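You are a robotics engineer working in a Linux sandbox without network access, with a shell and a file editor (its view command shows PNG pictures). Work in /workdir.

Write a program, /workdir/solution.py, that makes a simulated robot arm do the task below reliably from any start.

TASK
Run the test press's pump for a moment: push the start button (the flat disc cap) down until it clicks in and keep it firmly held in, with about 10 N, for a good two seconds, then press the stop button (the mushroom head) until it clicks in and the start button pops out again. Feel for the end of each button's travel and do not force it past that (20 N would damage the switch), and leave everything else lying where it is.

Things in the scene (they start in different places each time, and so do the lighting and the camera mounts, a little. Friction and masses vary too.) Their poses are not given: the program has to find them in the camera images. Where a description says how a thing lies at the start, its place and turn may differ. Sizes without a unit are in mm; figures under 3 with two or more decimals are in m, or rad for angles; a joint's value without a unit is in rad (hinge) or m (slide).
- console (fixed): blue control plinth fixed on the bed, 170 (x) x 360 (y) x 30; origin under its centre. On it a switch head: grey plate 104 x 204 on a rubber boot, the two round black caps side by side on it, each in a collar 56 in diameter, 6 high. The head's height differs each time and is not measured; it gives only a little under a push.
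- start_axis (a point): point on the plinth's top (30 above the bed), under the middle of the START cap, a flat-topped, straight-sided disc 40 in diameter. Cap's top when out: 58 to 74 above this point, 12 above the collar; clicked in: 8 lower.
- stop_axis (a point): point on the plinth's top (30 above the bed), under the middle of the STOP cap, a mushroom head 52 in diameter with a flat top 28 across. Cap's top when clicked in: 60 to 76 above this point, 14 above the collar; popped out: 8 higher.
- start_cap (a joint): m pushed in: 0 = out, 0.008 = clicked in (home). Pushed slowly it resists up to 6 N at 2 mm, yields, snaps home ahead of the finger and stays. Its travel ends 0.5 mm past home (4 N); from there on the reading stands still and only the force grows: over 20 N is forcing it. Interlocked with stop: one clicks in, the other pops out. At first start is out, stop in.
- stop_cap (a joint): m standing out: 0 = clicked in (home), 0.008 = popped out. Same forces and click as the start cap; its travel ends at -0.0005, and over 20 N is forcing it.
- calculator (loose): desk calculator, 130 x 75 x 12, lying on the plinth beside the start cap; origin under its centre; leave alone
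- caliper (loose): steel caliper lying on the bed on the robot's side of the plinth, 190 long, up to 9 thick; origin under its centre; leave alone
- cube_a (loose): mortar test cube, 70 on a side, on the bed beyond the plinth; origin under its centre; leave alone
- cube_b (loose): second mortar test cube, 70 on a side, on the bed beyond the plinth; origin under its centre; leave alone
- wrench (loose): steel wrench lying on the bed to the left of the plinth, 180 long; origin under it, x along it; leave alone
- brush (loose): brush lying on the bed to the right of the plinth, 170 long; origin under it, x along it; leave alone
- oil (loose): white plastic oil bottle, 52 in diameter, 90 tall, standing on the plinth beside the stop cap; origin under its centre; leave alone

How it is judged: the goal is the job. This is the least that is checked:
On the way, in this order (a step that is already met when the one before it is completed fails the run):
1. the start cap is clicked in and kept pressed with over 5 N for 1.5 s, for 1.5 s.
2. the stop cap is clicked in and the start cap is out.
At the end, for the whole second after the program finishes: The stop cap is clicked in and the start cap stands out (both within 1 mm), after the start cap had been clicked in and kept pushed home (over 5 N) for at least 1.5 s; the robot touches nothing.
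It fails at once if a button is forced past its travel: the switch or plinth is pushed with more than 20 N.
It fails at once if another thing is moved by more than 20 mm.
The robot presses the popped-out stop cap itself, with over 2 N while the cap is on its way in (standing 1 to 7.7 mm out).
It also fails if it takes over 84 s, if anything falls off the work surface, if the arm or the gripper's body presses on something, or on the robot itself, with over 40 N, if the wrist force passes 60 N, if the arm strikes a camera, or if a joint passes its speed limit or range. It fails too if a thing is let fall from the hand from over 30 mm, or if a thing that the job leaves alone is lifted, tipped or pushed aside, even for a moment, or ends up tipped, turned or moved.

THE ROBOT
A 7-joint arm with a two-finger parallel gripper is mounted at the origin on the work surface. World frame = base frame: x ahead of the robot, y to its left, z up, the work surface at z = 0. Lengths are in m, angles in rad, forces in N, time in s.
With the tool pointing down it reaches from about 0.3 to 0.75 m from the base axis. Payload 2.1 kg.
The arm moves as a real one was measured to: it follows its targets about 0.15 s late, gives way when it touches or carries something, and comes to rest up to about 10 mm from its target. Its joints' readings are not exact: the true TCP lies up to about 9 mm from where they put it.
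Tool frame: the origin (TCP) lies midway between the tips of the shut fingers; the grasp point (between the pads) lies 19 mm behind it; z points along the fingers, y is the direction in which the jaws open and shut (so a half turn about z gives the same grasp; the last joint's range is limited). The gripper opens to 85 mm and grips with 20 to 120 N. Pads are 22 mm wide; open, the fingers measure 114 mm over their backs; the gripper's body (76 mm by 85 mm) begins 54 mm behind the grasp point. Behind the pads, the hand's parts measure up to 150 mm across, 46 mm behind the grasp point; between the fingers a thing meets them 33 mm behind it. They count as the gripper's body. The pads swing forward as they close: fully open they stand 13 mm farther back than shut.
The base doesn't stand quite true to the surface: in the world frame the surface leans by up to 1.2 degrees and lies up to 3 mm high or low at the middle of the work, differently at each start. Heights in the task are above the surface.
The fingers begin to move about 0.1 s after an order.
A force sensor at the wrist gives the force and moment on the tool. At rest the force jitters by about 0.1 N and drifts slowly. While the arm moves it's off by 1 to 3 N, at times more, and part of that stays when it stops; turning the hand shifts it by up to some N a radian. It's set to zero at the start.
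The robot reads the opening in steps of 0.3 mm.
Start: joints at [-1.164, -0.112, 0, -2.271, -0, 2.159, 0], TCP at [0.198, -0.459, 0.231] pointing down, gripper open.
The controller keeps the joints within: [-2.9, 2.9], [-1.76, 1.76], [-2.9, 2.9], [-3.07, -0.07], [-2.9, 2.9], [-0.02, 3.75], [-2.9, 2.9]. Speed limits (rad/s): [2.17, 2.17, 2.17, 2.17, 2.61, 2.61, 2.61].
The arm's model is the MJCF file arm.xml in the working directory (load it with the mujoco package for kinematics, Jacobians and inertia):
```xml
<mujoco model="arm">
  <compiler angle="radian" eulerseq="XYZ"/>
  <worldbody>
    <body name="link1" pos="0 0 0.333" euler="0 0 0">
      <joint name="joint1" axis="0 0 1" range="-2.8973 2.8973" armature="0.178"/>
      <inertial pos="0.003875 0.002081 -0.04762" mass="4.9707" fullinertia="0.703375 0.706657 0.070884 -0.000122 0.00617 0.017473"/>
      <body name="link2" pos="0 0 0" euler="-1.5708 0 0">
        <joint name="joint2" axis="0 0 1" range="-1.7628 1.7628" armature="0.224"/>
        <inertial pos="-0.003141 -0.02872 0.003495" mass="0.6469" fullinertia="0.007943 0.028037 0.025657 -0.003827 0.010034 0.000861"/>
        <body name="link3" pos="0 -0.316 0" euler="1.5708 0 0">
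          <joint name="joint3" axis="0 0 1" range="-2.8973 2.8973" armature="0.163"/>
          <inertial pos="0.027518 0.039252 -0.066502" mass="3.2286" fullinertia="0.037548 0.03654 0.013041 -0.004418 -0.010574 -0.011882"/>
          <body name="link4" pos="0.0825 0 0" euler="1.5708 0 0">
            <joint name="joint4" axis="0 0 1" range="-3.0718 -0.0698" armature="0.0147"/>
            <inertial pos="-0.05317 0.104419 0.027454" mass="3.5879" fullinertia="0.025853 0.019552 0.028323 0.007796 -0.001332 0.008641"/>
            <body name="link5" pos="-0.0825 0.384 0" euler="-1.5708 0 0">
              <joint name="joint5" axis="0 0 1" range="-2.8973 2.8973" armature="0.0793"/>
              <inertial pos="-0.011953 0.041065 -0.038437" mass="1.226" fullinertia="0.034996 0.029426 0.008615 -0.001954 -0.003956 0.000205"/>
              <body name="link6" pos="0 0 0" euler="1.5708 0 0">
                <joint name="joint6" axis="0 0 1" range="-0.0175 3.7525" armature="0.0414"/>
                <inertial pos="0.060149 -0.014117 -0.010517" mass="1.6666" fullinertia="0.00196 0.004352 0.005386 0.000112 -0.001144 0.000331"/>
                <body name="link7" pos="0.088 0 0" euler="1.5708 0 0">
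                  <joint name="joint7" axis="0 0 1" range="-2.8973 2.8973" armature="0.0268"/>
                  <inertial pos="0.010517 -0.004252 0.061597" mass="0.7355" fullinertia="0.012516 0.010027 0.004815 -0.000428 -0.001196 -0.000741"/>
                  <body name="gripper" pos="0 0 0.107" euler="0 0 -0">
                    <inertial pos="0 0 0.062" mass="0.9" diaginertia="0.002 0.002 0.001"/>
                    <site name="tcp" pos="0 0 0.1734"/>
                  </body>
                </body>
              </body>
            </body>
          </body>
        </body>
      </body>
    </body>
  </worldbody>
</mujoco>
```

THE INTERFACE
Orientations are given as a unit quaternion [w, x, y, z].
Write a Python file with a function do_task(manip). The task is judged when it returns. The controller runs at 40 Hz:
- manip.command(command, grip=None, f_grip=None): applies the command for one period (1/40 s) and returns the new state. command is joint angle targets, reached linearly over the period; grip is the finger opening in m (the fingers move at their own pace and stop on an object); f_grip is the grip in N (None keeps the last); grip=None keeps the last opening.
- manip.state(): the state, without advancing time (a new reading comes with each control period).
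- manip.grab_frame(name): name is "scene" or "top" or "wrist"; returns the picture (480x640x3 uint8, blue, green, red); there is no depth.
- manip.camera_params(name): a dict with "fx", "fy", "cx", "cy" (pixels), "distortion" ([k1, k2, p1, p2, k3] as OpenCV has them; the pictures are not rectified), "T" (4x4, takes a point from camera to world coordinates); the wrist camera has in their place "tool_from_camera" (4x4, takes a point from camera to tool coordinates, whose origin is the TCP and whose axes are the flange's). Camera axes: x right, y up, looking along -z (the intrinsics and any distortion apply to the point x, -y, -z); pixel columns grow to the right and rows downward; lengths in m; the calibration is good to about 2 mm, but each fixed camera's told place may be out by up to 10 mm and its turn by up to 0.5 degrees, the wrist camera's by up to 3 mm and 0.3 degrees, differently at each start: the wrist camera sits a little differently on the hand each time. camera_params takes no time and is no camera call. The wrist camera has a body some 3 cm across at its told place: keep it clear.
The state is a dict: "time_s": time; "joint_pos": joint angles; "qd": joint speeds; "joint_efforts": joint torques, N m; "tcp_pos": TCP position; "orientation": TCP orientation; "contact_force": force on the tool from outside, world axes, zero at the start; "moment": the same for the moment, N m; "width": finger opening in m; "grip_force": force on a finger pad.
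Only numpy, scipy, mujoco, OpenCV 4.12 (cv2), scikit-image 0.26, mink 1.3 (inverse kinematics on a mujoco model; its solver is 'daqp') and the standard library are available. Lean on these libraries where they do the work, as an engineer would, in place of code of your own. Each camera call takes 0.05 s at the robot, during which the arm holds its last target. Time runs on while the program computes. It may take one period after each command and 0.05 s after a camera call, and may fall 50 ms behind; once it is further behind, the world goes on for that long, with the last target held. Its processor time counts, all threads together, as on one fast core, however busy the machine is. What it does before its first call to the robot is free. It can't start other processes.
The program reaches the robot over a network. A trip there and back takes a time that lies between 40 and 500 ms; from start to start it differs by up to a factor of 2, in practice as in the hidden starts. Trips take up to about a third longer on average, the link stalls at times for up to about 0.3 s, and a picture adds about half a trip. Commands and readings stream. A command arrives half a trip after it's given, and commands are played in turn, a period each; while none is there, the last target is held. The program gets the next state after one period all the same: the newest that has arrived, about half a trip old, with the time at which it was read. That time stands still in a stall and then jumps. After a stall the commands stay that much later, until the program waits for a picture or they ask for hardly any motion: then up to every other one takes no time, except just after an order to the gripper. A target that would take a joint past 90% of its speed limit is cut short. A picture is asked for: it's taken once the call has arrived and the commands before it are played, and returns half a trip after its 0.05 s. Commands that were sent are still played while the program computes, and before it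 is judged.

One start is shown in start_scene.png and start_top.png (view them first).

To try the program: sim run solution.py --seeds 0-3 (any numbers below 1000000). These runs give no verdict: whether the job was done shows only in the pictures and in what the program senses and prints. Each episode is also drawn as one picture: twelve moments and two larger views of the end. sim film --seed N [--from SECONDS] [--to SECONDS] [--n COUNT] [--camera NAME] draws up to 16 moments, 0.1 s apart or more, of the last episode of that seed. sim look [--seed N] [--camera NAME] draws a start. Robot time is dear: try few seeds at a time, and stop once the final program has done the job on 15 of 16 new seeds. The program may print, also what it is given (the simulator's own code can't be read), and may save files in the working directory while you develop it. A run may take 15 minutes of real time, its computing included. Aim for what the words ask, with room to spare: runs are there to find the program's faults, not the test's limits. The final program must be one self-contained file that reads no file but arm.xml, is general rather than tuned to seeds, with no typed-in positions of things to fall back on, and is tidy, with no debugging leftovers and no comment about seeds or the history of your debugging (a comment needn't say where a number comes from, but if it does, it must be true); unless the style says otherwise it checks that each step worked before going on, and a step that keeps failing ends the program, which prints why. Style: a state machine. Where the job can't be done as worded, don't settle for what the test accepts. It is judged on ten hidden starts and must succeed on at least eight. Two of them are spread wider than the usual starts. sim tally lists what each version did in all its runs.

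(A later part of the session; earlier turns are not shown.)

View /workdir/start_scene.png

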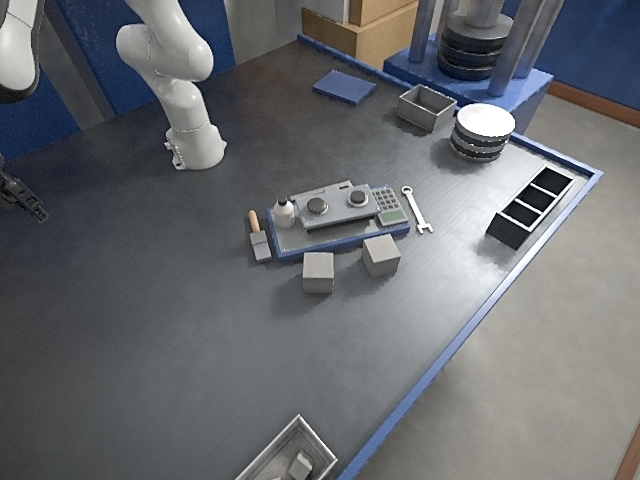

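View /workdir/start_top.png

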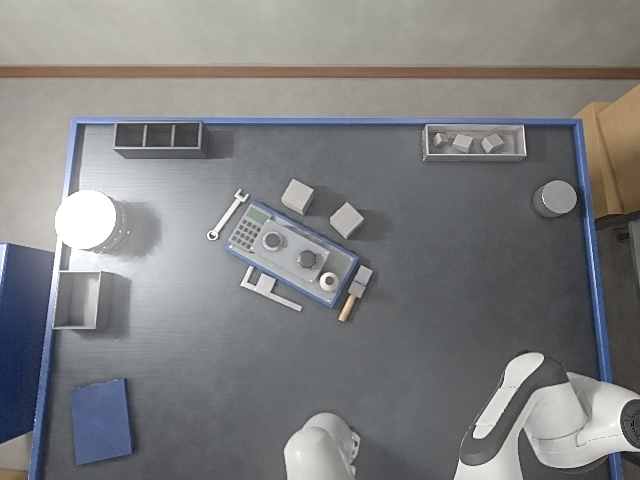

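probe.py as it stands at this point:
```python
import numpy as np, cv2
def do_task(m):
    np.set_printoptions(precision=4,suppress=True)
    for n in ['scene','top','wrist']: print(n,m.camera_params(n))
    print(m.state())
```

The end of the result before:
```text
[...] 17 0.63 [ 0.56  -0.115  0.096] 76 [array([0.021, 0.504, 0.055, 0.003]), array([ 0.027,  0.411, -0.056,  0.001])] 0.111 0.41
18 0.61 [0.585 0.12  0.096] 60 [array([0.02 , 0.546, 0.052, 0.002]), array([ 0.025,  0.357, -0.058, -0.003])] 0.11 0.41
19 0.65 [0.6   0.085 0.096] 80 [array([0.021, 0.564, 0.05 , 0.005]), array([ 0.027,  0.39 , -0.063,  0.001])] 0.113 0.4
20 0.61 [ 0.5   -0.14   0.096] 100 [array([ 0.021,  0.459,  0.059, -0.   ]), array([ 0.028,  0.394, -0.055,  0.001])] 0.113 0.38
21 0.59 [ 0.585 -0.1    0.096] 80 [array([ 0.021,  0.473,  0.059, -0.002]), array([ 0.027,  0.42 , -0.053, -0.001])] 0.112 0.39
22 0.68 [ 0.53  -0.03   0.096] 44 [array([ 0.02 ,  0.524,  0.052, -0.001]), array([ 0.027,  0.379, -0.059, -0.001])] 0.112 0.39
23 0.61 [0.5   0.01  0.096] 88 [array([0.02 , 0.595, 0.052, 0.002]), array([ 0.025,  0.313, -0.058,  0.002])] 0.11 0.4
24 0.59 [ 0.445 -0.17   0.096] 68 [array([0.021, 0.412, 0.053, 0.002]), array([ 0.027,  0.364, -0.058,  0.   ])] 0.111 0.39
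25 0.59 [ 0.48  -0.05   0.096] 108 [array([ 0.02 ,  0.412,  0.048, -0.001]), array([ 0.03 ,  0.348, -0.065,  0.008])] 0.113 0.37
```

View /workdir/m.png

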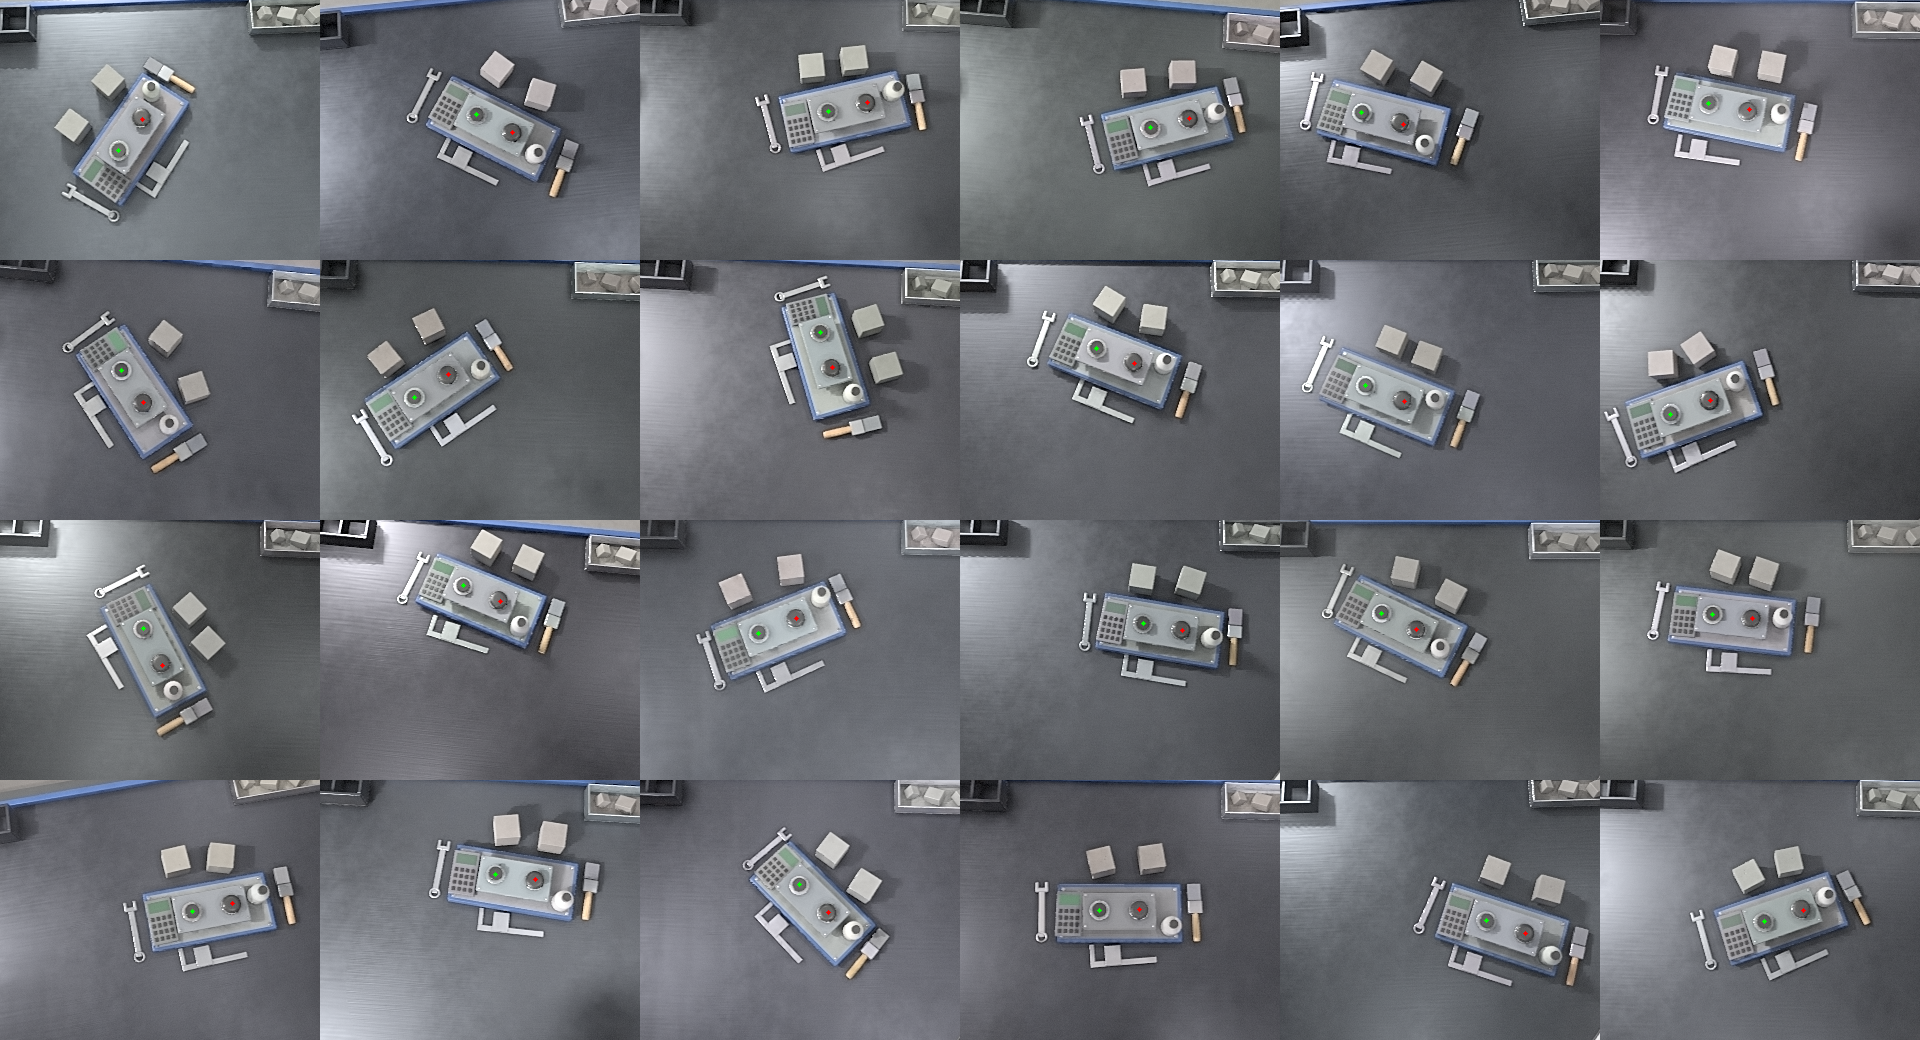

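```bash
cd /workdir; mkdir -p d; cat vis.py > probe.py; cat >> probe.py <<'E'

import mujoco, pickle, time
from scipy.spatial.transform import Rotation
class Arm:
    def __init__(s,m):
        s.m=m; s.model=mujoco.MjModel.from_xml_path('arm.xml'); s.data=mujoco.MjData(s.model)
        s.st=m.state(); s.q=np.array(s.st['joint_pos']); s.log=[]; s.p=np.array(s.st['tcp_pos']); s.tag=''
    def ik(s,p,R,q):
        q=q.copy(); J=np.zeros((6,7))
        for _ in range(50):
            s.data.qpos[:]=q; mujoco.mj_kinematics(s.model,s.data); mujoco.mj_comPos(s.model,s.data)
            e=np.r_[p-s.data.site_xpos[0],Rotation.from_matrix(R@s.data.site_xmat[0].reshape(3,3).T).as_rotvec()]
            if np.linalg.norm(e)<1e-6:break
            mujoco.mj_jacSite(s.model,s.data,J[:3],J[3:],0); J[:,2]=0
            d=np.linalg.lstsq(J,e,rcond=1e-4)[0]; q+=d*min(1,0.3/np.abs(d).max())
        return q
    def send(s,q):
        s.q=q; s.st=s.m.command(q,grip=0.0,f_grip=40); st=s.st
        s.log.append((s.tag,np.r_[st['time_s'],s.p,st['tcp_pos'],st['contact_force'],st['moment'],q,st['joint_pos']]))
    def move(s,p,R,T):
        q0=s.q; q1=s.ik(p,R,q0); s.p=np.array(p)
        for u in np.linspace(0,1,int(T*40))[1:]: s.send(q0+(q1-q0)*u**3*(10-15*u+6*u*u))
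    def wait(s,T):
        for _ in range(int(T*40)): s.send(s.q)
    def view(s):
        im=s.m.grab_frame('wrist'); s.send(s.q); st=s.st; P=s.m.camera_params('wrist')
        T=np.eye(4); T[:3,3]=st['tcp_pos']; T[:3,:3]=Rotation.from_quat(np.roll(st['orientation'],-1)).as_matrix()
        return (im,P,T@P['tool_from_camera'])
def do_task(m):
    np.set_printoptions(precision=4,suppress=True)
    a=Arm(m); P=m.camera_params('top'); top=(m.grab_frame('top'),P,P['T']); v=View(*top)
    s,c,al=find_plinth(v); c=c.copy(); c[2]=CAP_HEIGHT
    caps=find_caps(v,c,al,0.002); A,B=caps[0][2],caps[1][2]; print(A,B)
    x=np.array([al[1],-al[0],0]); x*=np.sign(x@c); z=np.array([0,0,-1.]); R=np.c_[x,np.cross(z,x),z]
    views=[]
    a.move((A+B)/2+[0,0,0.12],R,3); a.wait(1); views.append(a.view())
    caps=find_caps(View(*views[0]),(A+B)/2,al,0.002); A,B=caps[0][2],caps[1][2]; print(caps)
    a.move(B+[0,0,0.07],R,1); a.wait(1); views.append(a.view())
    a.move(A+[0,0,0.07],R,1); a.wait(1); views.append(a.view())
    for name,C in(('A',A),('B',B)):
        a.tag='pre'+name
        a.move(C+[0,0,0.035],R,1); a.wait(1); 
        off=C-a.st['tcp_pos']; off[2]=0; print('off',off)
        a.move(C+off+[0,0,0.03],R,.5); a.wait(1); views.append(a.view())
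        f0=a.st['contact_force'][2]; a.tag=name
        while a.st['contact_force'][2]-f0<9 and a.p[2]>0.04:
            a.p=a.p-[0,0,0.004/40]; a.send(a.ik(a.p,R,a.q))
        a.wait(2)
        a.move(a.p+[0,0,0.08],R,1.5); a.wait(1); views.append(a.view())
    pickle.dump((top,views,a.log),open(f'd/p_{int(P["fx"]*1000)}.pkl','wb')); print(int(P["fx"]*1000))
E
sim run probe.py --seeds 1-2; ls d
```

```text
seed 1: ran (47.85 s)
  peaks (forces smoothed over 0.04 s; joint_speed as a share of its limit): {'wrist_N': 11.36, 'joint_speed': 0.39}
  printed:
    [0.446 0.12  0.096] [0.528 0.054 0.096]
    [(np.float64(0.021000000000000005), np.float32(0.31943715), array([0.459, 0.101, 0.096]), np.float64(0.030881469374593153), np.float64(0.005131749142939838)), (np.float64(0.02800000000000001), np.float32(0.36506838), array([0.531, 0.033, 0.096]), np.float64(-0.06733715137629132), np.float64(0.017824366595378196))]
    off [0.004  0.0009 0.    ]
    off [0.0047 0.0003 0.    ]
    404301
seed 2: ran (50.18 s)
  peaks (forces smoothed over 0.04 s; joint_speed as a share of its limit): {'wrist_N': 11.12, 'joint_speed': 0.31}
  printed:
    [ 0.553 -0.003  0.096] [ 0.493 -0.097  0.096]
    [(np.float64(0.022000000000000006), np.float32(0.39861718), array([ 0.547, -0.008,  0.096]), np.float64(0.04824020773060987), np.float64(0.003589200204450338)), (np.float64(0.02800000000000001), np.float32(0.38727507), array([ 0.491, -0.106,  0.096]), np.float64(-0.06432027697414613), np.float64(-0.004785600272600518))]
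    off [ 0.0045 -0.0002  0.    ]
    off [ 0.0006 -0.0005  0.    ]
    404301
seed 1 drawn, picture: /workdir/pics/film_3_1.png
seed 2 drawn, picture: /workdir/pics/film_3_2.png
2 run
p_404301.pkl
```

```bash
cd /workdir; python -c "import matplotlib" ; cat > pl.py <<'E'
import pickle,cv2,numpy as np,sys
top,views,log=pickle.load(open(sys.argv[1],'rb'))
ims=[v[0] for v in views]; ims+= [ims[0]*0]*(-len(ims)%3)
cv2.imwrite('m.png',np.vstack([np.hstack(ims[i:i+3]) for i in range(0,len(ims),3)]))
np.set_printoptions(precision=2,suppress=True,linewidth=200)
for i,(t,r) in enumerate(log):
    if t and i%8==0: print(t,'%.2f'%r[0],r[1:4]*1e3,r[4:7]*1e3,r[7:10],r[10:13])
E
python pl.py d/p_404301.pkl
```

View /workdir/m.png

View /workdir/pics/film_3_1.png

```text
preA 9.50 [547.  -8. 131.] [544.3   -7.88 165.4 ] [ 0.41  0.2  -0.28] [-0.05 -0.01  0.01]
preA 9.77 [547.  -8. 131.] [544.31  -7.87 165.41] [ 0.43  0.21 -0.2 ] [-0.03 -0.02 -0.  ]
preA 9.94 [547.  -8. 131.] [544.29  -7.9  165.39] [ 0.27 -0.01 -0.12] [-0.04  0.01 -0.  ]
preA 10.14 [547.  -8. 131.] [544.14  -7.87 164.83] [ 0.37  0.13 -0.13] [-0.04 -0.    0.  ]
preA 10.36 [547.  -8. 131.] [541.46  -7.83 156.35] [ 0.15 -0.36  0.37] [-0.05 -0.01  0.  ]
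preA 10.53 [547.  -8. 131.] [541.03  -7.76 145.05] [ 0.3   0.78 -0.4 ] [-0.03 -0.07 -0.01]
preA 10.74 [547.  -8. 131.] [541.76  -7.79 133.09] [ 0.58  0.49 -0.64] [-0.04 -0.05 -0.01]
preA 10.96 [547.  -8. 131.] [542.42  -7.79 131.36] [ 0.26 -0.08 -0.12] [-0.04 -0.06  0.  ]
preA 11.15 [547.  -8. 131.] [542.52  -7.77 131.39] [ 0.25 -0.01 -0.38] [-0.04 -0.06  0.01]
preA 11.32 [547.  -8. 131.] [542.51  -7.77 131.38] [ 0.22  0.1  -0.05] [-0.03 -0.04  0.01]
preA 11.56 [551.49  -8.22 126.  ] [542.53  -7.77 131.38] [ 0.21  0.04 -0.12] [-0.03 -0.04  0.03]
preA 11.72 [551.49  -8.22 126.  ] [542.53  -7.78 131.38] [ 0.27 -0.08 -0.04] [-0.06 -0.06  0.01]
preA 11.97 [551.49  -8.22 126.  ] [542.59  -7.77 131.42] [0.22 0.09 0.01] [-0.05 -0.05 -0.01]
preA 12.15 [551.49  -8.22 126.  ] [543.26  -7.81 130.61] [ 0.44  0.54 -0.14] [-0.04 -0.05  0.  ]
preA 12.36 [551.49  -8.22 126.  ] [544.11  -7.87 126.92] [ 0.34  0.48 -0.23] [-0.04 -0.02 -0.  ]
preA 12.56 [551.49  -8.22 126.  ] [544.39  -7.88 126.54] [ 0.28  0.2  -0.03] [-0.03 -0.04 -0.  ]
preA 12.75 [551.49  -8.22 126.  ] [544.41  -7.88 126.54] [ 0.31  0.2  -0.1 ] [-0.03 -0.04 -0.01]
preA 12.94 [551.49  -8.22 126.  ] [544.43  -7.88 126.55] [0.23 0.12 0.01] [-0.06 -0.03  0.  ]
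A 13.54 [551.49  -8.22 125.4 ] [544.42  -7.88 126.54] [ 0.13  0.17 -0.01] [-0.06 -0.05  0.  ]
A 13.72 [551.49  -8.22 124.6 ] [544.42  -7.89 126.54] [ 0.26  0.13 -0.12] [-0.06 -0.07 -0.01]
A 13.93 [551.49  -8.22 123.8 ] [544.42  -7.88 126.54] [ 0.41  0.27 -0.11] [-0.05 -0.04  0.  ]
A 14.12 [551.49  -8.22 123.  ] [544.43  -7.85 126.24] [ 0.36  0.15 -0.2 ] [-0.04 -0.06  0.  ]
A 14.30 [551.49  -8.22 122.2 ] [544.47  -7.88 125.43] [ 0.49  0.52 -0.14] [-0.06 -0.05 -0.01]
A 14.53 [551.49  -8.22 121.4 ] [544.57  -7.88 124.51] [ 0.07  0.37 -0.3 ] [-0.06 -0.05  0.01]
A 14.73 [551.49  -8.22 120.6 ] [544.68  -7.89 123.76] [ 0.3   0.45 -0.04] [-0.03 -0.03  0.01]
A 14.88 [551.49  -8.22 119.8 ] [544.72  -7.88 123.19] [ 0.21  0.38 -0.24] [-0.02 -0.04 -0.  ]
A 15.13 [551.49  -8.22 119.  ] [544.84  -7.87 122.19] [-0.02  0.56  0.13] [-0.05 -0.05 -0.01]
A 15.33 [551.49  -8.22 118.2 ] [544.92  -7.87 121.4 ] [-0.09  0.75  0.12] [-0.04 -0.05 -0.02]
A 15.51 [551.49  -8.22 117.4 ] [544.99  -7.88 120.72] [-0.07  0.82  0.29] [-0.05 -0.03  0.  ]
A 15.70 [551.49  -8.22 116.6 ] [545.05  -7.86 120.01] [0.19 0.6  0.32] [-0.06 -0.04 -0.01]
A 15.94 [551.49  -8.22 115.8 ] [545.16  -7.85 119.11] [0.28 0.88 0.27] [-0.04 -0.03 -0.01]
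A 16.12 [551.49  -8.22 115.  ] [545.23  -7.87 118.38] [-0.08  0.64  0.16] [-0.04 -0.04 -0.02]
A 16.33 [551.49  -8.22 114.2 ] [545.31  -7.87 117.55] [0.31 0.55 0.27] [-0.05 -0.07  0.01]
A 16.53 [551.49  -8.22 113.4 ] [545.39  -7.85 116.8 ] [0.26 0.33 0.02] [-0.03 -0.04 -0.  ]
A 16.72 [551.49  -8.22 112.6 ] [545.47  -7.86 116.08] [ 0.15  0.28 -0.03] [-0.05 -0.05 -0.01]
A 16.79 [551.49  -8.22 111.8 ] [545.49  -7.85 115.77] [ 0.14  0.16 -0.17] [-0.05 -0.05  0.01]
A 17.12 [551.49  -8.22 111.  ] [545.61  -7.85 114.53] [ 0.18  0.58 -0.26] [-0.04 -0.04 -0.01]
A 17.30 [551.49  -8.22 110.2 ] [545.66  -7.83 114.02] [ 0.06  0.34 -0.17] [-0.03 -0.06  0.  ]
A 17.51 [551.49  -8.22 109.4 ] [545.73  -7.84 113.25] [ 0.25  0.23 -0.55] [-0.04 -0.06 -0.01]
A 17.73 [551.49  -8.22 108.6 ] [545.81  -7.85 112.32] [ 0.09  0.16 -0.35] [-0.03 -0.05 -0.01]
A 17.93 [551.49  -8.22 107.8 ] [545.89  -7.85 111.53] [-0.02  0.21 -0.16] [-0.05 -0.05 -0.02]
A 18.12 [551.49  -8.22 107.  ] [545.97  -7.84 110.83] [ 0.37  0.41 -0.02] [-0.04 -0.06  0.  ]
A 18.30 [551.49  -8.22 106.2 ] [546.02  -7.84 110.1 ] [0.26 0.63 0.29] [-0.06 -0.06 -0.01]
A 18.52 [551.49  -8.22 105.4 ] [546.09  -7.81 109.24] [ 0.24  0.9  -0.18] [-0.05 -0.06 -0.01]
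A 18.72 [551.49  -8.22 104.6 ] [546.18  -7.83 108.46] [ 0.27  0.57 -0.01] [-0.04 -0.04  0.01]
A 18.88 [551.49  -8.22 103.8 ] [546.24  -7.84 107.81] [ 0.28  0.57 -0.18] [-0.06 -0.06  0.  ]
A 18.97 [551.49  -8.22 103.  ] [546.25  -7.84 107.47] [ 0.22  0.89 -0.14] [-0.04 -0.04 -0.02]
A 19.33 [551.49  -8.22 102.2 ] [546.37  -7.83 106.04] [ 0.12  0.58 -0.09] [-0.05 -0.04 -0.01]
A 19.47 [551.49  -8.22 101.4 ] [546.41  -7.84 105.58] [ 0.39  0.6  -0.02] [-0.03 -0.05 -0.01]
A 19.70 [551.49  -8.22 100.6 ] [546.49  -7.81 104.71] [-0.02  0.45 -0.2 ] [-0.05 -0.07 -0.  ]
A 19.93 [551.49  -8.22  99.8 ] [546.55  -7.83 103.75] [ 0.19  0.43 -0.38] [-0.03 -0.06 -0.01]
A 20.12 [551.49  -8.22  99.  ] [546.59  -7.85 102.99] [ 0.14  0.38 -0.41] [-0.05 -0.06  0.  ]
A 20.31 [551.49  -8.22  98.2 ] [546.59  -7.82 102.27] [ 0.16  0.33 -0.22] [-0.05 -0.05  0.01]
A 20.50 [551.49  -8.22  97.4 ] [546.62  -7.82 101.56] [-0.02  0.59  0.08] [-0.03 -0.03 -0.01]
A 20.73 [551.49  -8.22  96.6 ] [546.62  -7.81 101.38] [-0.18  0.52  0.47] [0.02 0.   0.02]
A 20.93 [551.49  -8.22  95.8 ] [546.62  -7.83 101.16] [-0.22  0.73  1.3 ] [0.05 0.05 0.  ]
A 21.12 [551.49  -8.22  95.  ] [546.63  -7.8  100.96] [-0.37  0.94  1.85] [0.12 0.07 0.  ]
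A 21.32 [551.49  -8.22  94.2 ] [546.65  -7.81 100.76] [-0.43  1.15  2.4 ] [0.16 0.11 0.  ]
A 21.53 [551.49  -8.22  93.4 ] [546.66  -7.82 100.52] [-0.52  1.25  3.01] [ 0.19  0.14 -0.01]
A 21.74 [551.49  -8.22  92.6 ] [546.67  -7.82 100.28] [-0.67  1.34  3.65] [ 0.22  0.19 -0.01]
A 21.91 [551.49  -8.22  91.8 ] [546.68  -7.83 100.09] [-0.67  1.25  4.11] [0.27 0.2  0.  ]
A 22.12 [551.49  -8.22  91.  ] [546.69  -7.8   99.82] [-0.72  1.34  4.78] [0.28 0.23 0.  ]
A 22.34 [551.49  -8.22  90.2 ] [546.68  -7.79  99.5 ] [-0.71  1.35  5.31] [ 0.27  0.26 -0.01]
A 22.52 [551.49  -8.22  89.4 ] [546.71  -7.78  99.25] [-1.    1.23  5.63] [0.31 0.29 0.01]
A 22.73 [551.49  -8.22  88.6 ] [546.71  -7.76  98.85] [-1.19  1.33  6.08] [ 0.3   0.31 -0.01]
A 22.94 [551.49  -8.22  87.8 ] [546.7   -7.74  98.12] [-0.96  1.29  5.69] [0.31 0.26 0.01]
A 23.13 [551.49  -8.22  87.  ] [546.24  -7.77  94.71] [-0.45 -0.12  1.04] [-0.05 -0.05 -0.01]
A 23.32 [551.49  -8.22  86.2 ] [546.25  -7.7   91.99] [-2.48  1.04  6.46] [0.16 0.67 0.  ]
A 23.52 [551.49  -8.22  85.4 ] [546.24  -7.7   91.99] [-2.77  0.97  6.67] [ 0.15  0.72 -0.  ]
A 23.74 [551.49  -8.22  84.6 ] [546.26  -7.7   92.  ] [-2.79  1.08  6.8 ] [0.14 0.73 0.  ]
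A 23.93 [551.49  -8.22  83.8 ] [546.22  -7.7   91.97] [-2.87  0.97  6.74] [ 0.13  0.71 -0.  ]
A 24.11 [551.49  -8.22  83.  ] [546.21  -7.7   91.96] [-2.53  1.14  6.96] [0.14 0.69 0.01]
A 24.32 [551.49  -8.22  82.2 ] [546.18  -7.7   91.95] [-2.31  1.13  7.07] [ 0.17  0.58 -0.02]
A 24.51 [551.49  -8.22  81.4 ] [546.15  -7.67  91.91] [-1.94  1.03  7.14] [ 0.18  0.51 -0.01]
A 24.73 [551.49  -8.22  80.6 ] [546.14  -7.7   91.82] [-1.97  1.13  7.65] [ 0.22  0.51 -0.01]
A 24.93 [551.49  -8.22  79.8 ] [546.14  -7.7   91.73] [-2.03  1.31  8.38] [ 0.26  0.56 -0.01]
A 25.06 [551.49  -8.22  79.  ] [546.15  -7.71  91.66] [-2.18  1.32  8.73] [ 0.29  0.58 -0.02]
A 25.33 [551.49  -8.22  78.8 ] [546.16  -7.68  91.52] [-2.23  1.36  9.46] [ 0.32  0.62 -0.01]
A 25.52 [551.49  -8.22  78.8 ] [546.17  -7.66  91.4 ] [-2.53  1.49 10.06] [ 0.32  0.67 -0.  ]
A 25.74 [551.49  -8.22  78.8 ] [546.17  -7.67  91.32] [-2.62  1.5  10.77] [0.31 0.71 0.  ]
A 25.89 [551.49  -8.22  78.8 ] [546.18  -7.65  91.32] [-2.54  1.57 10.58] [0.32 0.7  0.02]
A 26.12 [551.49  -8.22  78.8 ] [546.17  -7.67  91.32] [-2.58  1.38 10.53] [ 0.33  0.69 -0.  ]
A 26.29 [551.49  -8.22  78.8 ] [546.18  -7.66  91.33] [-2.6   1.47 10.68] [ 0.34  0.69 -0.01]
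A 26.50 [551.49  -8.22  78.8 ] [546.18  -7.67  91.31] [-2.59  1.46 10.5 ] [ 0.33  0.7  -0.01]
A 26.71 [551.49  -8.22  78.8 ] [546.19  -7.67  91.33] [-2.59  1.45 10.54] [ 0.33  0.7  -0.01]
A 26.94 [551.49  -8.22  78.8 ] [546.18  -7.66  91.32] [-2.68  1.36 10.5 ] [0.33 0.71 0.01]
A 27.13 [551.49  -8.22  78.8 ] [546.17  -7.67  91.32] [-2.59  1.36 10.6 ] [0.32 0.7  0.  ]
A 27.31 [551.49  -8.22 158.8 ] [546.19  -7.64  91.33] [-2.6   1.42 10.7 ] [ 0.32  0.7  -0.  ]
A 27.52 [551.49  -8.22 158.8 ] [546.17  -7.67  91.32] [-2.62  1.21 10.53] [ 0.34  0.7  -0.01]
A 27.73 [551.49  -8.22 158.8 ] [546.18  -7.65  91.32] [-2.75  1.43 10.56] [0.34 0.71 0.01]
A 27.93 [551.49  -8.22 158.8 ] [546.51  -7.66  91.63] [-5.12  0.93  8.33] [0.17 1.39 0.01]
A 28.13 [551.49  -8.22 158.8 ] [550.86  -7.78  96.15] [-0.3  -0.67 -0.73] [-0.07  0.02 -0.01]
A 28.32 [551.49  -8.22 158.8 ] [558.51  -7.96 108.83] [ 0.16 -0.33 -0.21] [-0.06 -0.02  0.  ]
A 28.52 [551.49  -8.22 158.8 ] [559.14  -8.05 130.39] [ 0.97  0.87 -0.11] [-0.04  0.01  0.01]
A 28.71 [551.49  -8.22 158.8 ] [557.25  -8.1  145.95] [ 1.43 -0.06  0.18] [-0.03  0.03  0.02]
A 28.92 [551.49  -8.22 158.8 ] [555.62  -8.1  153.1 ] [0.01 0.69 0.09] [-0.04  0.02 -0.01]
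A 29.12 [551.49  -8.22 158.8 ] [555.16  -8.1  153.66] [ 0.28  0.33 -0.34] [-0.04  0.   -0.  ]
A 29.33 [551.49  -8.22 158.8 ] [555.09  -8.07 153.65] [ 0.07  0.31 -0.09] [-0.03  0.02 -0.  ]
A 29.52 [551.49  -8.22 158.8 ] [555.1   -8.08 153.66] [ 0.05  0.29 -0.19] [-0.07  0.02 -0.  ]
preB 30.18 [ 491. -106.  131.] [555.11  -8.08 153.66] [ 0.1   0.39 -0.13] [-0.05  0.01 -0.01]
preB 30.38 [ 491. -106.  131.] [555.09  -8.09 153.65] [ 0.08  0.34 -0.18] [-0.03  0.01  0.01]
preB 30.59 [ 491. -106.  131.] [555.01  -8.41 153.63] [ 0.28  0.69 -0.2 ] [-0.    0.02 -0.01]
preB 30.63 [ 491. -106.  131.] [554.85  -9.15 153.58] [-0.42  0.71 -0.01] [ 0.03  0.01 -0.01]
preB 30.99 [ 491. -106.  131.] [536.61 -47.01 142.85] [-0.63 -2.28 -0.63] [-0.3   0.06 -0.01]
preB 31.20 [ 491. -106.  131.] [530.86 -51.01 142.51] [2.58 2.13 0.49] [ 0.26 -0.2   0.03]
preB 31.39 [ 491. -106.  131.] [507.4  -87.55 131.32] [-0.59 -0.96 -0.04] [-0.2  -0.03 -0.02]
preB 31.58 [ 491. -106.  131.] [ 491.84 -108.13  125.8 ] [-0.63 -1.66 -0.89] [-0.18  0.01  0.01]
preB 31.77 [ 491. -106.  131.] [ 490.24 -106.17  127.16] [ 0.27  0.21 -0.26] [-0.   -0.05 -0.01]
preB 31.97 [ 491. -106.  131.] [ 490.49 -105.48  127.56] [-0.16  0.67 -0.35] [-0.04 -0.08 -0.01]
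preB 32.17 [ 491.58 -106.53  126.  ] [ 490.43 -105.46  127.46] [ 0.07  0.75 -0.29] [-0.05 -0.06 -0.01]
preB 32.40 [ 491.58 -106.53  126.  ] [ 490.44 -105.47  127.45] [ 0.04  0.53 -0.34] [-0.05 -0.07 -0.  ]
preB 32.58 [ 491.58 -106.53  126.  ] [ 490.4  -105.46  127.36] [-0.07  0.34 -0.21] [-0.05 -0.06 -0.  ]
preB 32.79 [ 491.58 -106.53  126.  ] [ 489.62 -105.28  125.99] [ 0.31  0.38 -0.1 ] [-0.06 -0.05  0.01]
preB 32.99 [ 491.58 -106.53  126.  ] [ 489.09 -105.17  124.87] [ 0.01  0.39 -0.1 ] [-0.06 -0.05 -0.  ]
preB 33.18 [ 491.58 -106.53  126.  ] [ 489.22 -105.2   124.87] [-0.03  0.49  0.04] [-0.04 -0.04 -0.01]
preB 33.38 [ 491.58 -106.53  126.  ] [ 489.24 -105.21  124.86] [-0.06  0.41 -0.09] [-0.05 -0.06 -0.01]
preB 33.59 [ 491.58 -106.53  126.  ] [ 489.24 -105.22  124.86] [-0.08  0.41 -0.17] [-0.04 -0.06 -0.  ]
B 34.16 [ 491.58 -106.53  125.3 ] [ 489.24 -105.23  124.87] [-0.02  0.41 -0.15] [-0.04 -0.06 -0.01]
B 34.34 [ 491.58 -106.53  124.5 ] [ 489.23 -105.2   124.86] [-0.03  0.42 -0.01] [-0.05 -0.05 -0.01]
B 34.58 [ 491.58 -106.53  123.7 ] [ 489.07 -105.18  124.6 ] [-0.09  0.59 -0.11] [-0.05 -0.06  0.01]
B 34.77 [ 491.58 -106.53  122.9 ] [ 488.82 -105.12  124.17] [ 0.03  0.23 -0.15] [-0.05 -0.07 -0.01]
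B 34.98 [ 491.58 -106.53  122.1 ] [ 488.62 -105.08  123.81] [-0.12  0.32 -0.11] [-0.04 -0.07 -0.  ]
B 35.17 [ 491.58 -106.53  121.3 ] [ 488.35 -105.02  123.33] [-0.17  0.39 -0.42] [-0.04 -0.04 -0.01]
B 35.36 [ 491.58 -106.53  120.5 ] [ 488.15 -104.99  122.94] [-0.03  0.46 -0.18] [-0.05 -0.05  0.01]
B 35.58 [ 491.58 -106.53  119.7 ] [ 487.88 -104.92  122.45] [-0.02  0.13 -0.25] [-0.02 -0.04 -0.01]
B 35.76 [ 491.58 -106.53  118.9 ] [ 487.64 -104.87  122.03] [ 0.43  0.06 -0.51] [-0.04 -0.05  0.  ]
B 35.96 [ 491.58 -106.53  118.1 ] [ 487.41 -104.82  121.6 ] [ 0.36  0.18 -0.32] [-0.06 -0.04  0.01]
B 36.15 [ 491.58 -106.53  117.3 ] [ 487.18 -104.77  121.15] [ 0.19  0.54 -0.24] [-0.06 -0.04 -0.  ]
B 36.36 [ 491.58 -106.53  116.5 ] [ 487.11 -104.74  120.4 ] [ 0.01  0.37 -0.03] [-0.03 -0.03  0.  ]
B 36.55 [ 491.58 -106.53  115.7 ] [ 487.13 -104.78  119.57] [ 0.08  0.38 -0.  ] [-0.05 -0.05  0.  ]
B 36.75 [ 491.58 -106.53  114.9 ] [ 487.14 -104.76  118.76] [-0.    0.17  0.06] [-0.04 -0.03  0.  ]
B 36.98 [ 491.58 -106.53  114.1 ] [ 487.15 -104.78  117.88] [ 0.1   0.51 -0.14] [-0.04 -0.06  0.01]
B 37.16 [ 491.58 -106.53  113.3 ] [ 487.14 -104.78  117.14] [ 0.37  0.22 -0.25] [-0.04 -0.05  0.01]
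B 37.36 [ 491.58 -106.53  112.5 ] [ 487.15 -104.78  116.35] [0.26 0.91 0.25] [-0.04 -0.02 -0.01]
B 37.58 [ 491.58 -106.53  111.7 ] [ 487.14 -104.79  115.48] [0.43 0.35 0.34] [-0.04 -0.04 -0.01]
B 37.59 [ 491.58 -106.53  110.9 ] [ 487.15 -104.79  115.42] [0.29 0.28 0.24] [-0.05 -0.04  0.  ]
B 37.97 [ 491.58 -106.53  110.1 ] [ 487.16 -104.8   113.97] [0.3  0.47 0.44] [-0.05 -0.03 -0.  ]
B 38.13 [ 491.58 -106.53  109.3 ] [ 487.21 -104.81  113.65] [0.32 0.32 0.02] [-0.05 -0.06  0.  ]
B 38.38 [ 491.58 -106.53  108.5 ] [ 487.14 -104.8   112.7 ] [0.22 0.28 0.02] [-0.04 -0.06  0.01]
B 38.56 [ 491.58 -106.53  107.7 ] [ 487.15 -104.8   111.91] [ 0.1   0.52 -0.02] [-0.05 -0.03 -0.  ]
B 38.74 [ 491.58 -106.53  106.9 ] [ 487.16 -104.81  111.21] [-0.01  0.43 -0.08] [-0.04 -0.06 -0.02]
B 38.98 [ 491.58 -106.53  106.1 ] [ 487.16 -104.82  110.28] [ 0.25  0.41 -0.11] [-0.05 -0.02  0.02]
B 39.17 [ 491.58 -106.53  105.3 ] [ 487.18 -104.83  109.66] [-0.26  0.53  0.53] [-0.04  0.04 -0.  ]
B 39.37 [ 491.58 -106.53  104.5 ] [ 487.17 -104.82  109.52] [-0.05  0.34  0.95] [-0.04  0.01  0.01]
B 39.57 [ 491.58 -106.53  103.7 ] [ 487.18 -104.81  109.28] [-0.39  0.32  1.36] [-0.02  0.06  0.01]
B 39.72 [ 491.58 -106.53  102.9 ] [ 487.18 -104.83  109.11] [-0.43  0.2   1.77] [-0.02  0.09  0.01]
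B 39.98 [ 491.58 -106.53  102.1 ] [ 487.19 -104.81  108.82] [-0.7   0.38  2.53] [-0.04  0.14  0.01]
B 40.17 [ 491.58 -106.53  101.3 ] [ 487.2  -104.82  108.6 ] [-0.82  0.08  3.01] [-0.03  0.2   0.01]
B 40.38 [ 491.58 -106.53  100.5 ] [ 487.18 -104.83  108.33] [-0.77  0.34  3.79] [-0.04  0.23  0.  ]
B 40.58 [ 491.58 -106.53   99.7 ] [ 487.18 -104.83  108.08] [-1.07  0.21  4.2 ] [-0.04  0.27  0.  ]
B 40.77 [ 491.58 -106.53   98.9 ] [ 487.18 -104.82  107.8 ] [-1.26  0.31  4.74] [-0.04  0.32  0.01]
B 40.97 [ 491.58 -106.53   98.1 ] [ 487.17 -104.84  107.52] [-1.27  0.43  5.06] [-0.04  0.32  0.02]
B 41.18 [ 491.58 -106.53   97.3 ] [ 487.18 -104.83  107.14] [-1.52  0.38  5.65] [-0.01  0.38 -0.01]
B 41.37 [ 491.58 -106.53   96.5 ] [ 487.17 -104.84  106.73] [-1.53  0.4   5.96] [-0.    0.37 -0.  ]
B 41.58 [ 491.58 -106.53   95.7 ] [ 487.17 -104.84  105.81] [-0.63  0.54  4.93] [ 0.12  0.24 -0.  ]
B 41.77 [ 491.58 -106.53   94.9 ] [ 486.58 -104.7   100.67] [-1.81 -0.24  4.83] [-0.33  0.36  0.04]
B 41.96 [ 491.58 -106.53   94.1 ] [ 486.68 -104.79  100.1 ] [-2.62  0.45  6.38] [0.05 0.69 0.01]
B 42.17 [ 491.58 -106.53   93.3 ] [ 486.68 -104.79  100.11] [-2.37  0.56  6.13] [ 0.03  0.63 -0.01]
B 42.38 [ 491.58 -106.53   92.5 ] [ 486.68 -104.77  100.09] [-2.38  0.52  6.16] [0.05 0.64 0.  ]
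B 42.56 [ 491.58 -106.53   91.7 ] [ 486.69 -104.79  100.11] [-2.35  0.54  6.23] [0.05 0.63 0.  ]
B 42.77 [ 491.58 -106.53   90.9 ] [ 486.66 -104.78  100.08] [-2.38  0.44  6.25] [ 0.04  0.58 -0.01]
B 42.91 [ 491.58 -106.53   90.1 ] [ 486.62 -104.8   100.06] [-2.14  0.44  6.54] [0.01 0.54 0.01]
B 43.12 [ 491.58 -106.53   89.3 ] [ 486.62 -104.76   99.97] [-2.17  0.31  7.12] [-0.01  0.55 -0.  ]
B 43.37 [ 491.58 -106.53   88.5 ] [ 486.63 -104.77   99.82] [-2.35  0.25  7.47] [-0.    0.59 -0.01]
B 43.56 [ 491.58 -106.53   87.7 ] [ 486.61 -104.75   99.69] [-2.46  0.15  8.3 ] [-0.01  0.65  0.  ]
B 43.78 [ 491.58 -106.53   87.  ] [ 486.59 -104.76   99.54] [-2.44  0.18  9.12] [-0.05  0.72  0.01]
B 43.80 [ 491.58 -106.53   87.  ] [ 486.59 -104.76   99.53] [-2.49  0.28  9.1 ] [-0.04  0.7  -0.  ]
B 44.17 [ 491.58 -106.53   87.  ] [ 486.58 -104.77   99.28] [-2.7  -0.02 10.28] [-0.08  0.8  -0.01]
B 44.34 [ 491.58 -106.53   87.  ] [ 486.58 -104.77   99.21] [-2.95 -0.12 10.56] [-0.1   0.85  0.02]
B 44.54 [ 491.58 -106.53   87.  ] [ 486.6  -104.76   99.22] [-2.99 -0.16 10.54] [-0.1   0.84  0.03]
B 44.77 [ 491.58 -106.53   87.  ] [ 486.59 -104.77   99.22] [-2.89 -0.07 10.7 ] [-0.08  0.82  0.02]
B 44.96 [ 491.58 -106.53   87.  ] [ 486.58 -104.76   99.21] [-3.05 -0.   10.59] [-0.08  0.85  0.01]
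B 45.17 [ 491.58 -106.53   87.  ] [ 486.59 -104.76   99.21] [-2.96 -0.18 10.64] [-0.11  0.83 -0.01]
B 45.36 [ 491.58 -106.53   87.  ] [ 486.58 -104.79   99.21] [-3.04  0.03 10.7 ] [-0.11  0.85  0.01]
B 45.49 [ 491.58 -106.53   87.  ] [ 486.61 -104.77   99.23] [-2.97 -0.01 10.62] [-0.09  0.85  0.01]
B 45.75 [ 491.58 -106.53  167.  ] [ 486.59 -104.79   99.21] [-3.02 -0.07 10.55] [-0.08  0.85  0.01]
B 45.98 [ 491.58 -106.53  167.  ] [ 486.59 -104.77   99.22] [-3.16 -0.06 10.65] [-0.08  0.85 -0.02]
B 46.15 [ 491.58 -106.53  167.  ] [ 486.58 -104.76   99.21] [-3.07 -0.08 10.74] [-0.09  0.85  0.  ]
B 46.37 [ 491.58 -106.53  167.  ] [ 486.6  -104.77   99.21] [-3.   -0.15 10.55] [-0.1   0.87  0.01]
B 46.56 [ 491.58 -106.53  167.  ] [ 487.16 -104.9    99.98] [-6.27  1.15  6.11] [0.3  1.71 0.02]
B 46.77 [ 491.58 -106.53  167.  ] [ 495.19 -106.59  107.98] [-0.4   0.09 -0.76] [-0.04 -0.06  0.01]
B 46.98 [ 491.58 -106.53  167.  ] [ 500.11 -107.58  127.32] [ 0.95 -0.05 -0.21] [-0.04  0.01  0.01]
B 47.18 [ 491.58 -106.53  167.  ] [ 498.52 -107.14  148.66] [ 0.25  0.57 -0.87] [-0.03  0.02 -0.01]
B 47.38 [ 491.58 -106.53  167.  ] [ 496.46 -106.64  159.45] [-0.25  0.04 -0.03] [-0.04  0.03 -0.01]
B 47.57 [ 491.58 -106.53  167.  ] [ 495.56 -106.44  161.98] [0.08 0.28 0.13] [-0.03  0.01  0.01]
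B 47.74 [ 491.58 -106.53  167.  ] [ 495.34 -106.38  161.91] [ 0.02  0.18 -0.26] [-0.03  0.02 -0.01]
B 47.97 [ 491.58 -106.53  167.  ] [ 495.31 -106.39  161.88] [ 0.19  0.36 -0.22] [-0.05  0.02 -0.01]
B 48.18 [ 491.58 -106.53  167.  ] [ 495.32 -106.37  161.88] [ 0.25  0.25 -0.1 ] [-0.02  0.01  0.  ]
Traceback (most recent call last):
  File "<string>", line 1, in <module>
    import matplotlib
ModuleNotFoundError: No module named 'matplotlib'
```

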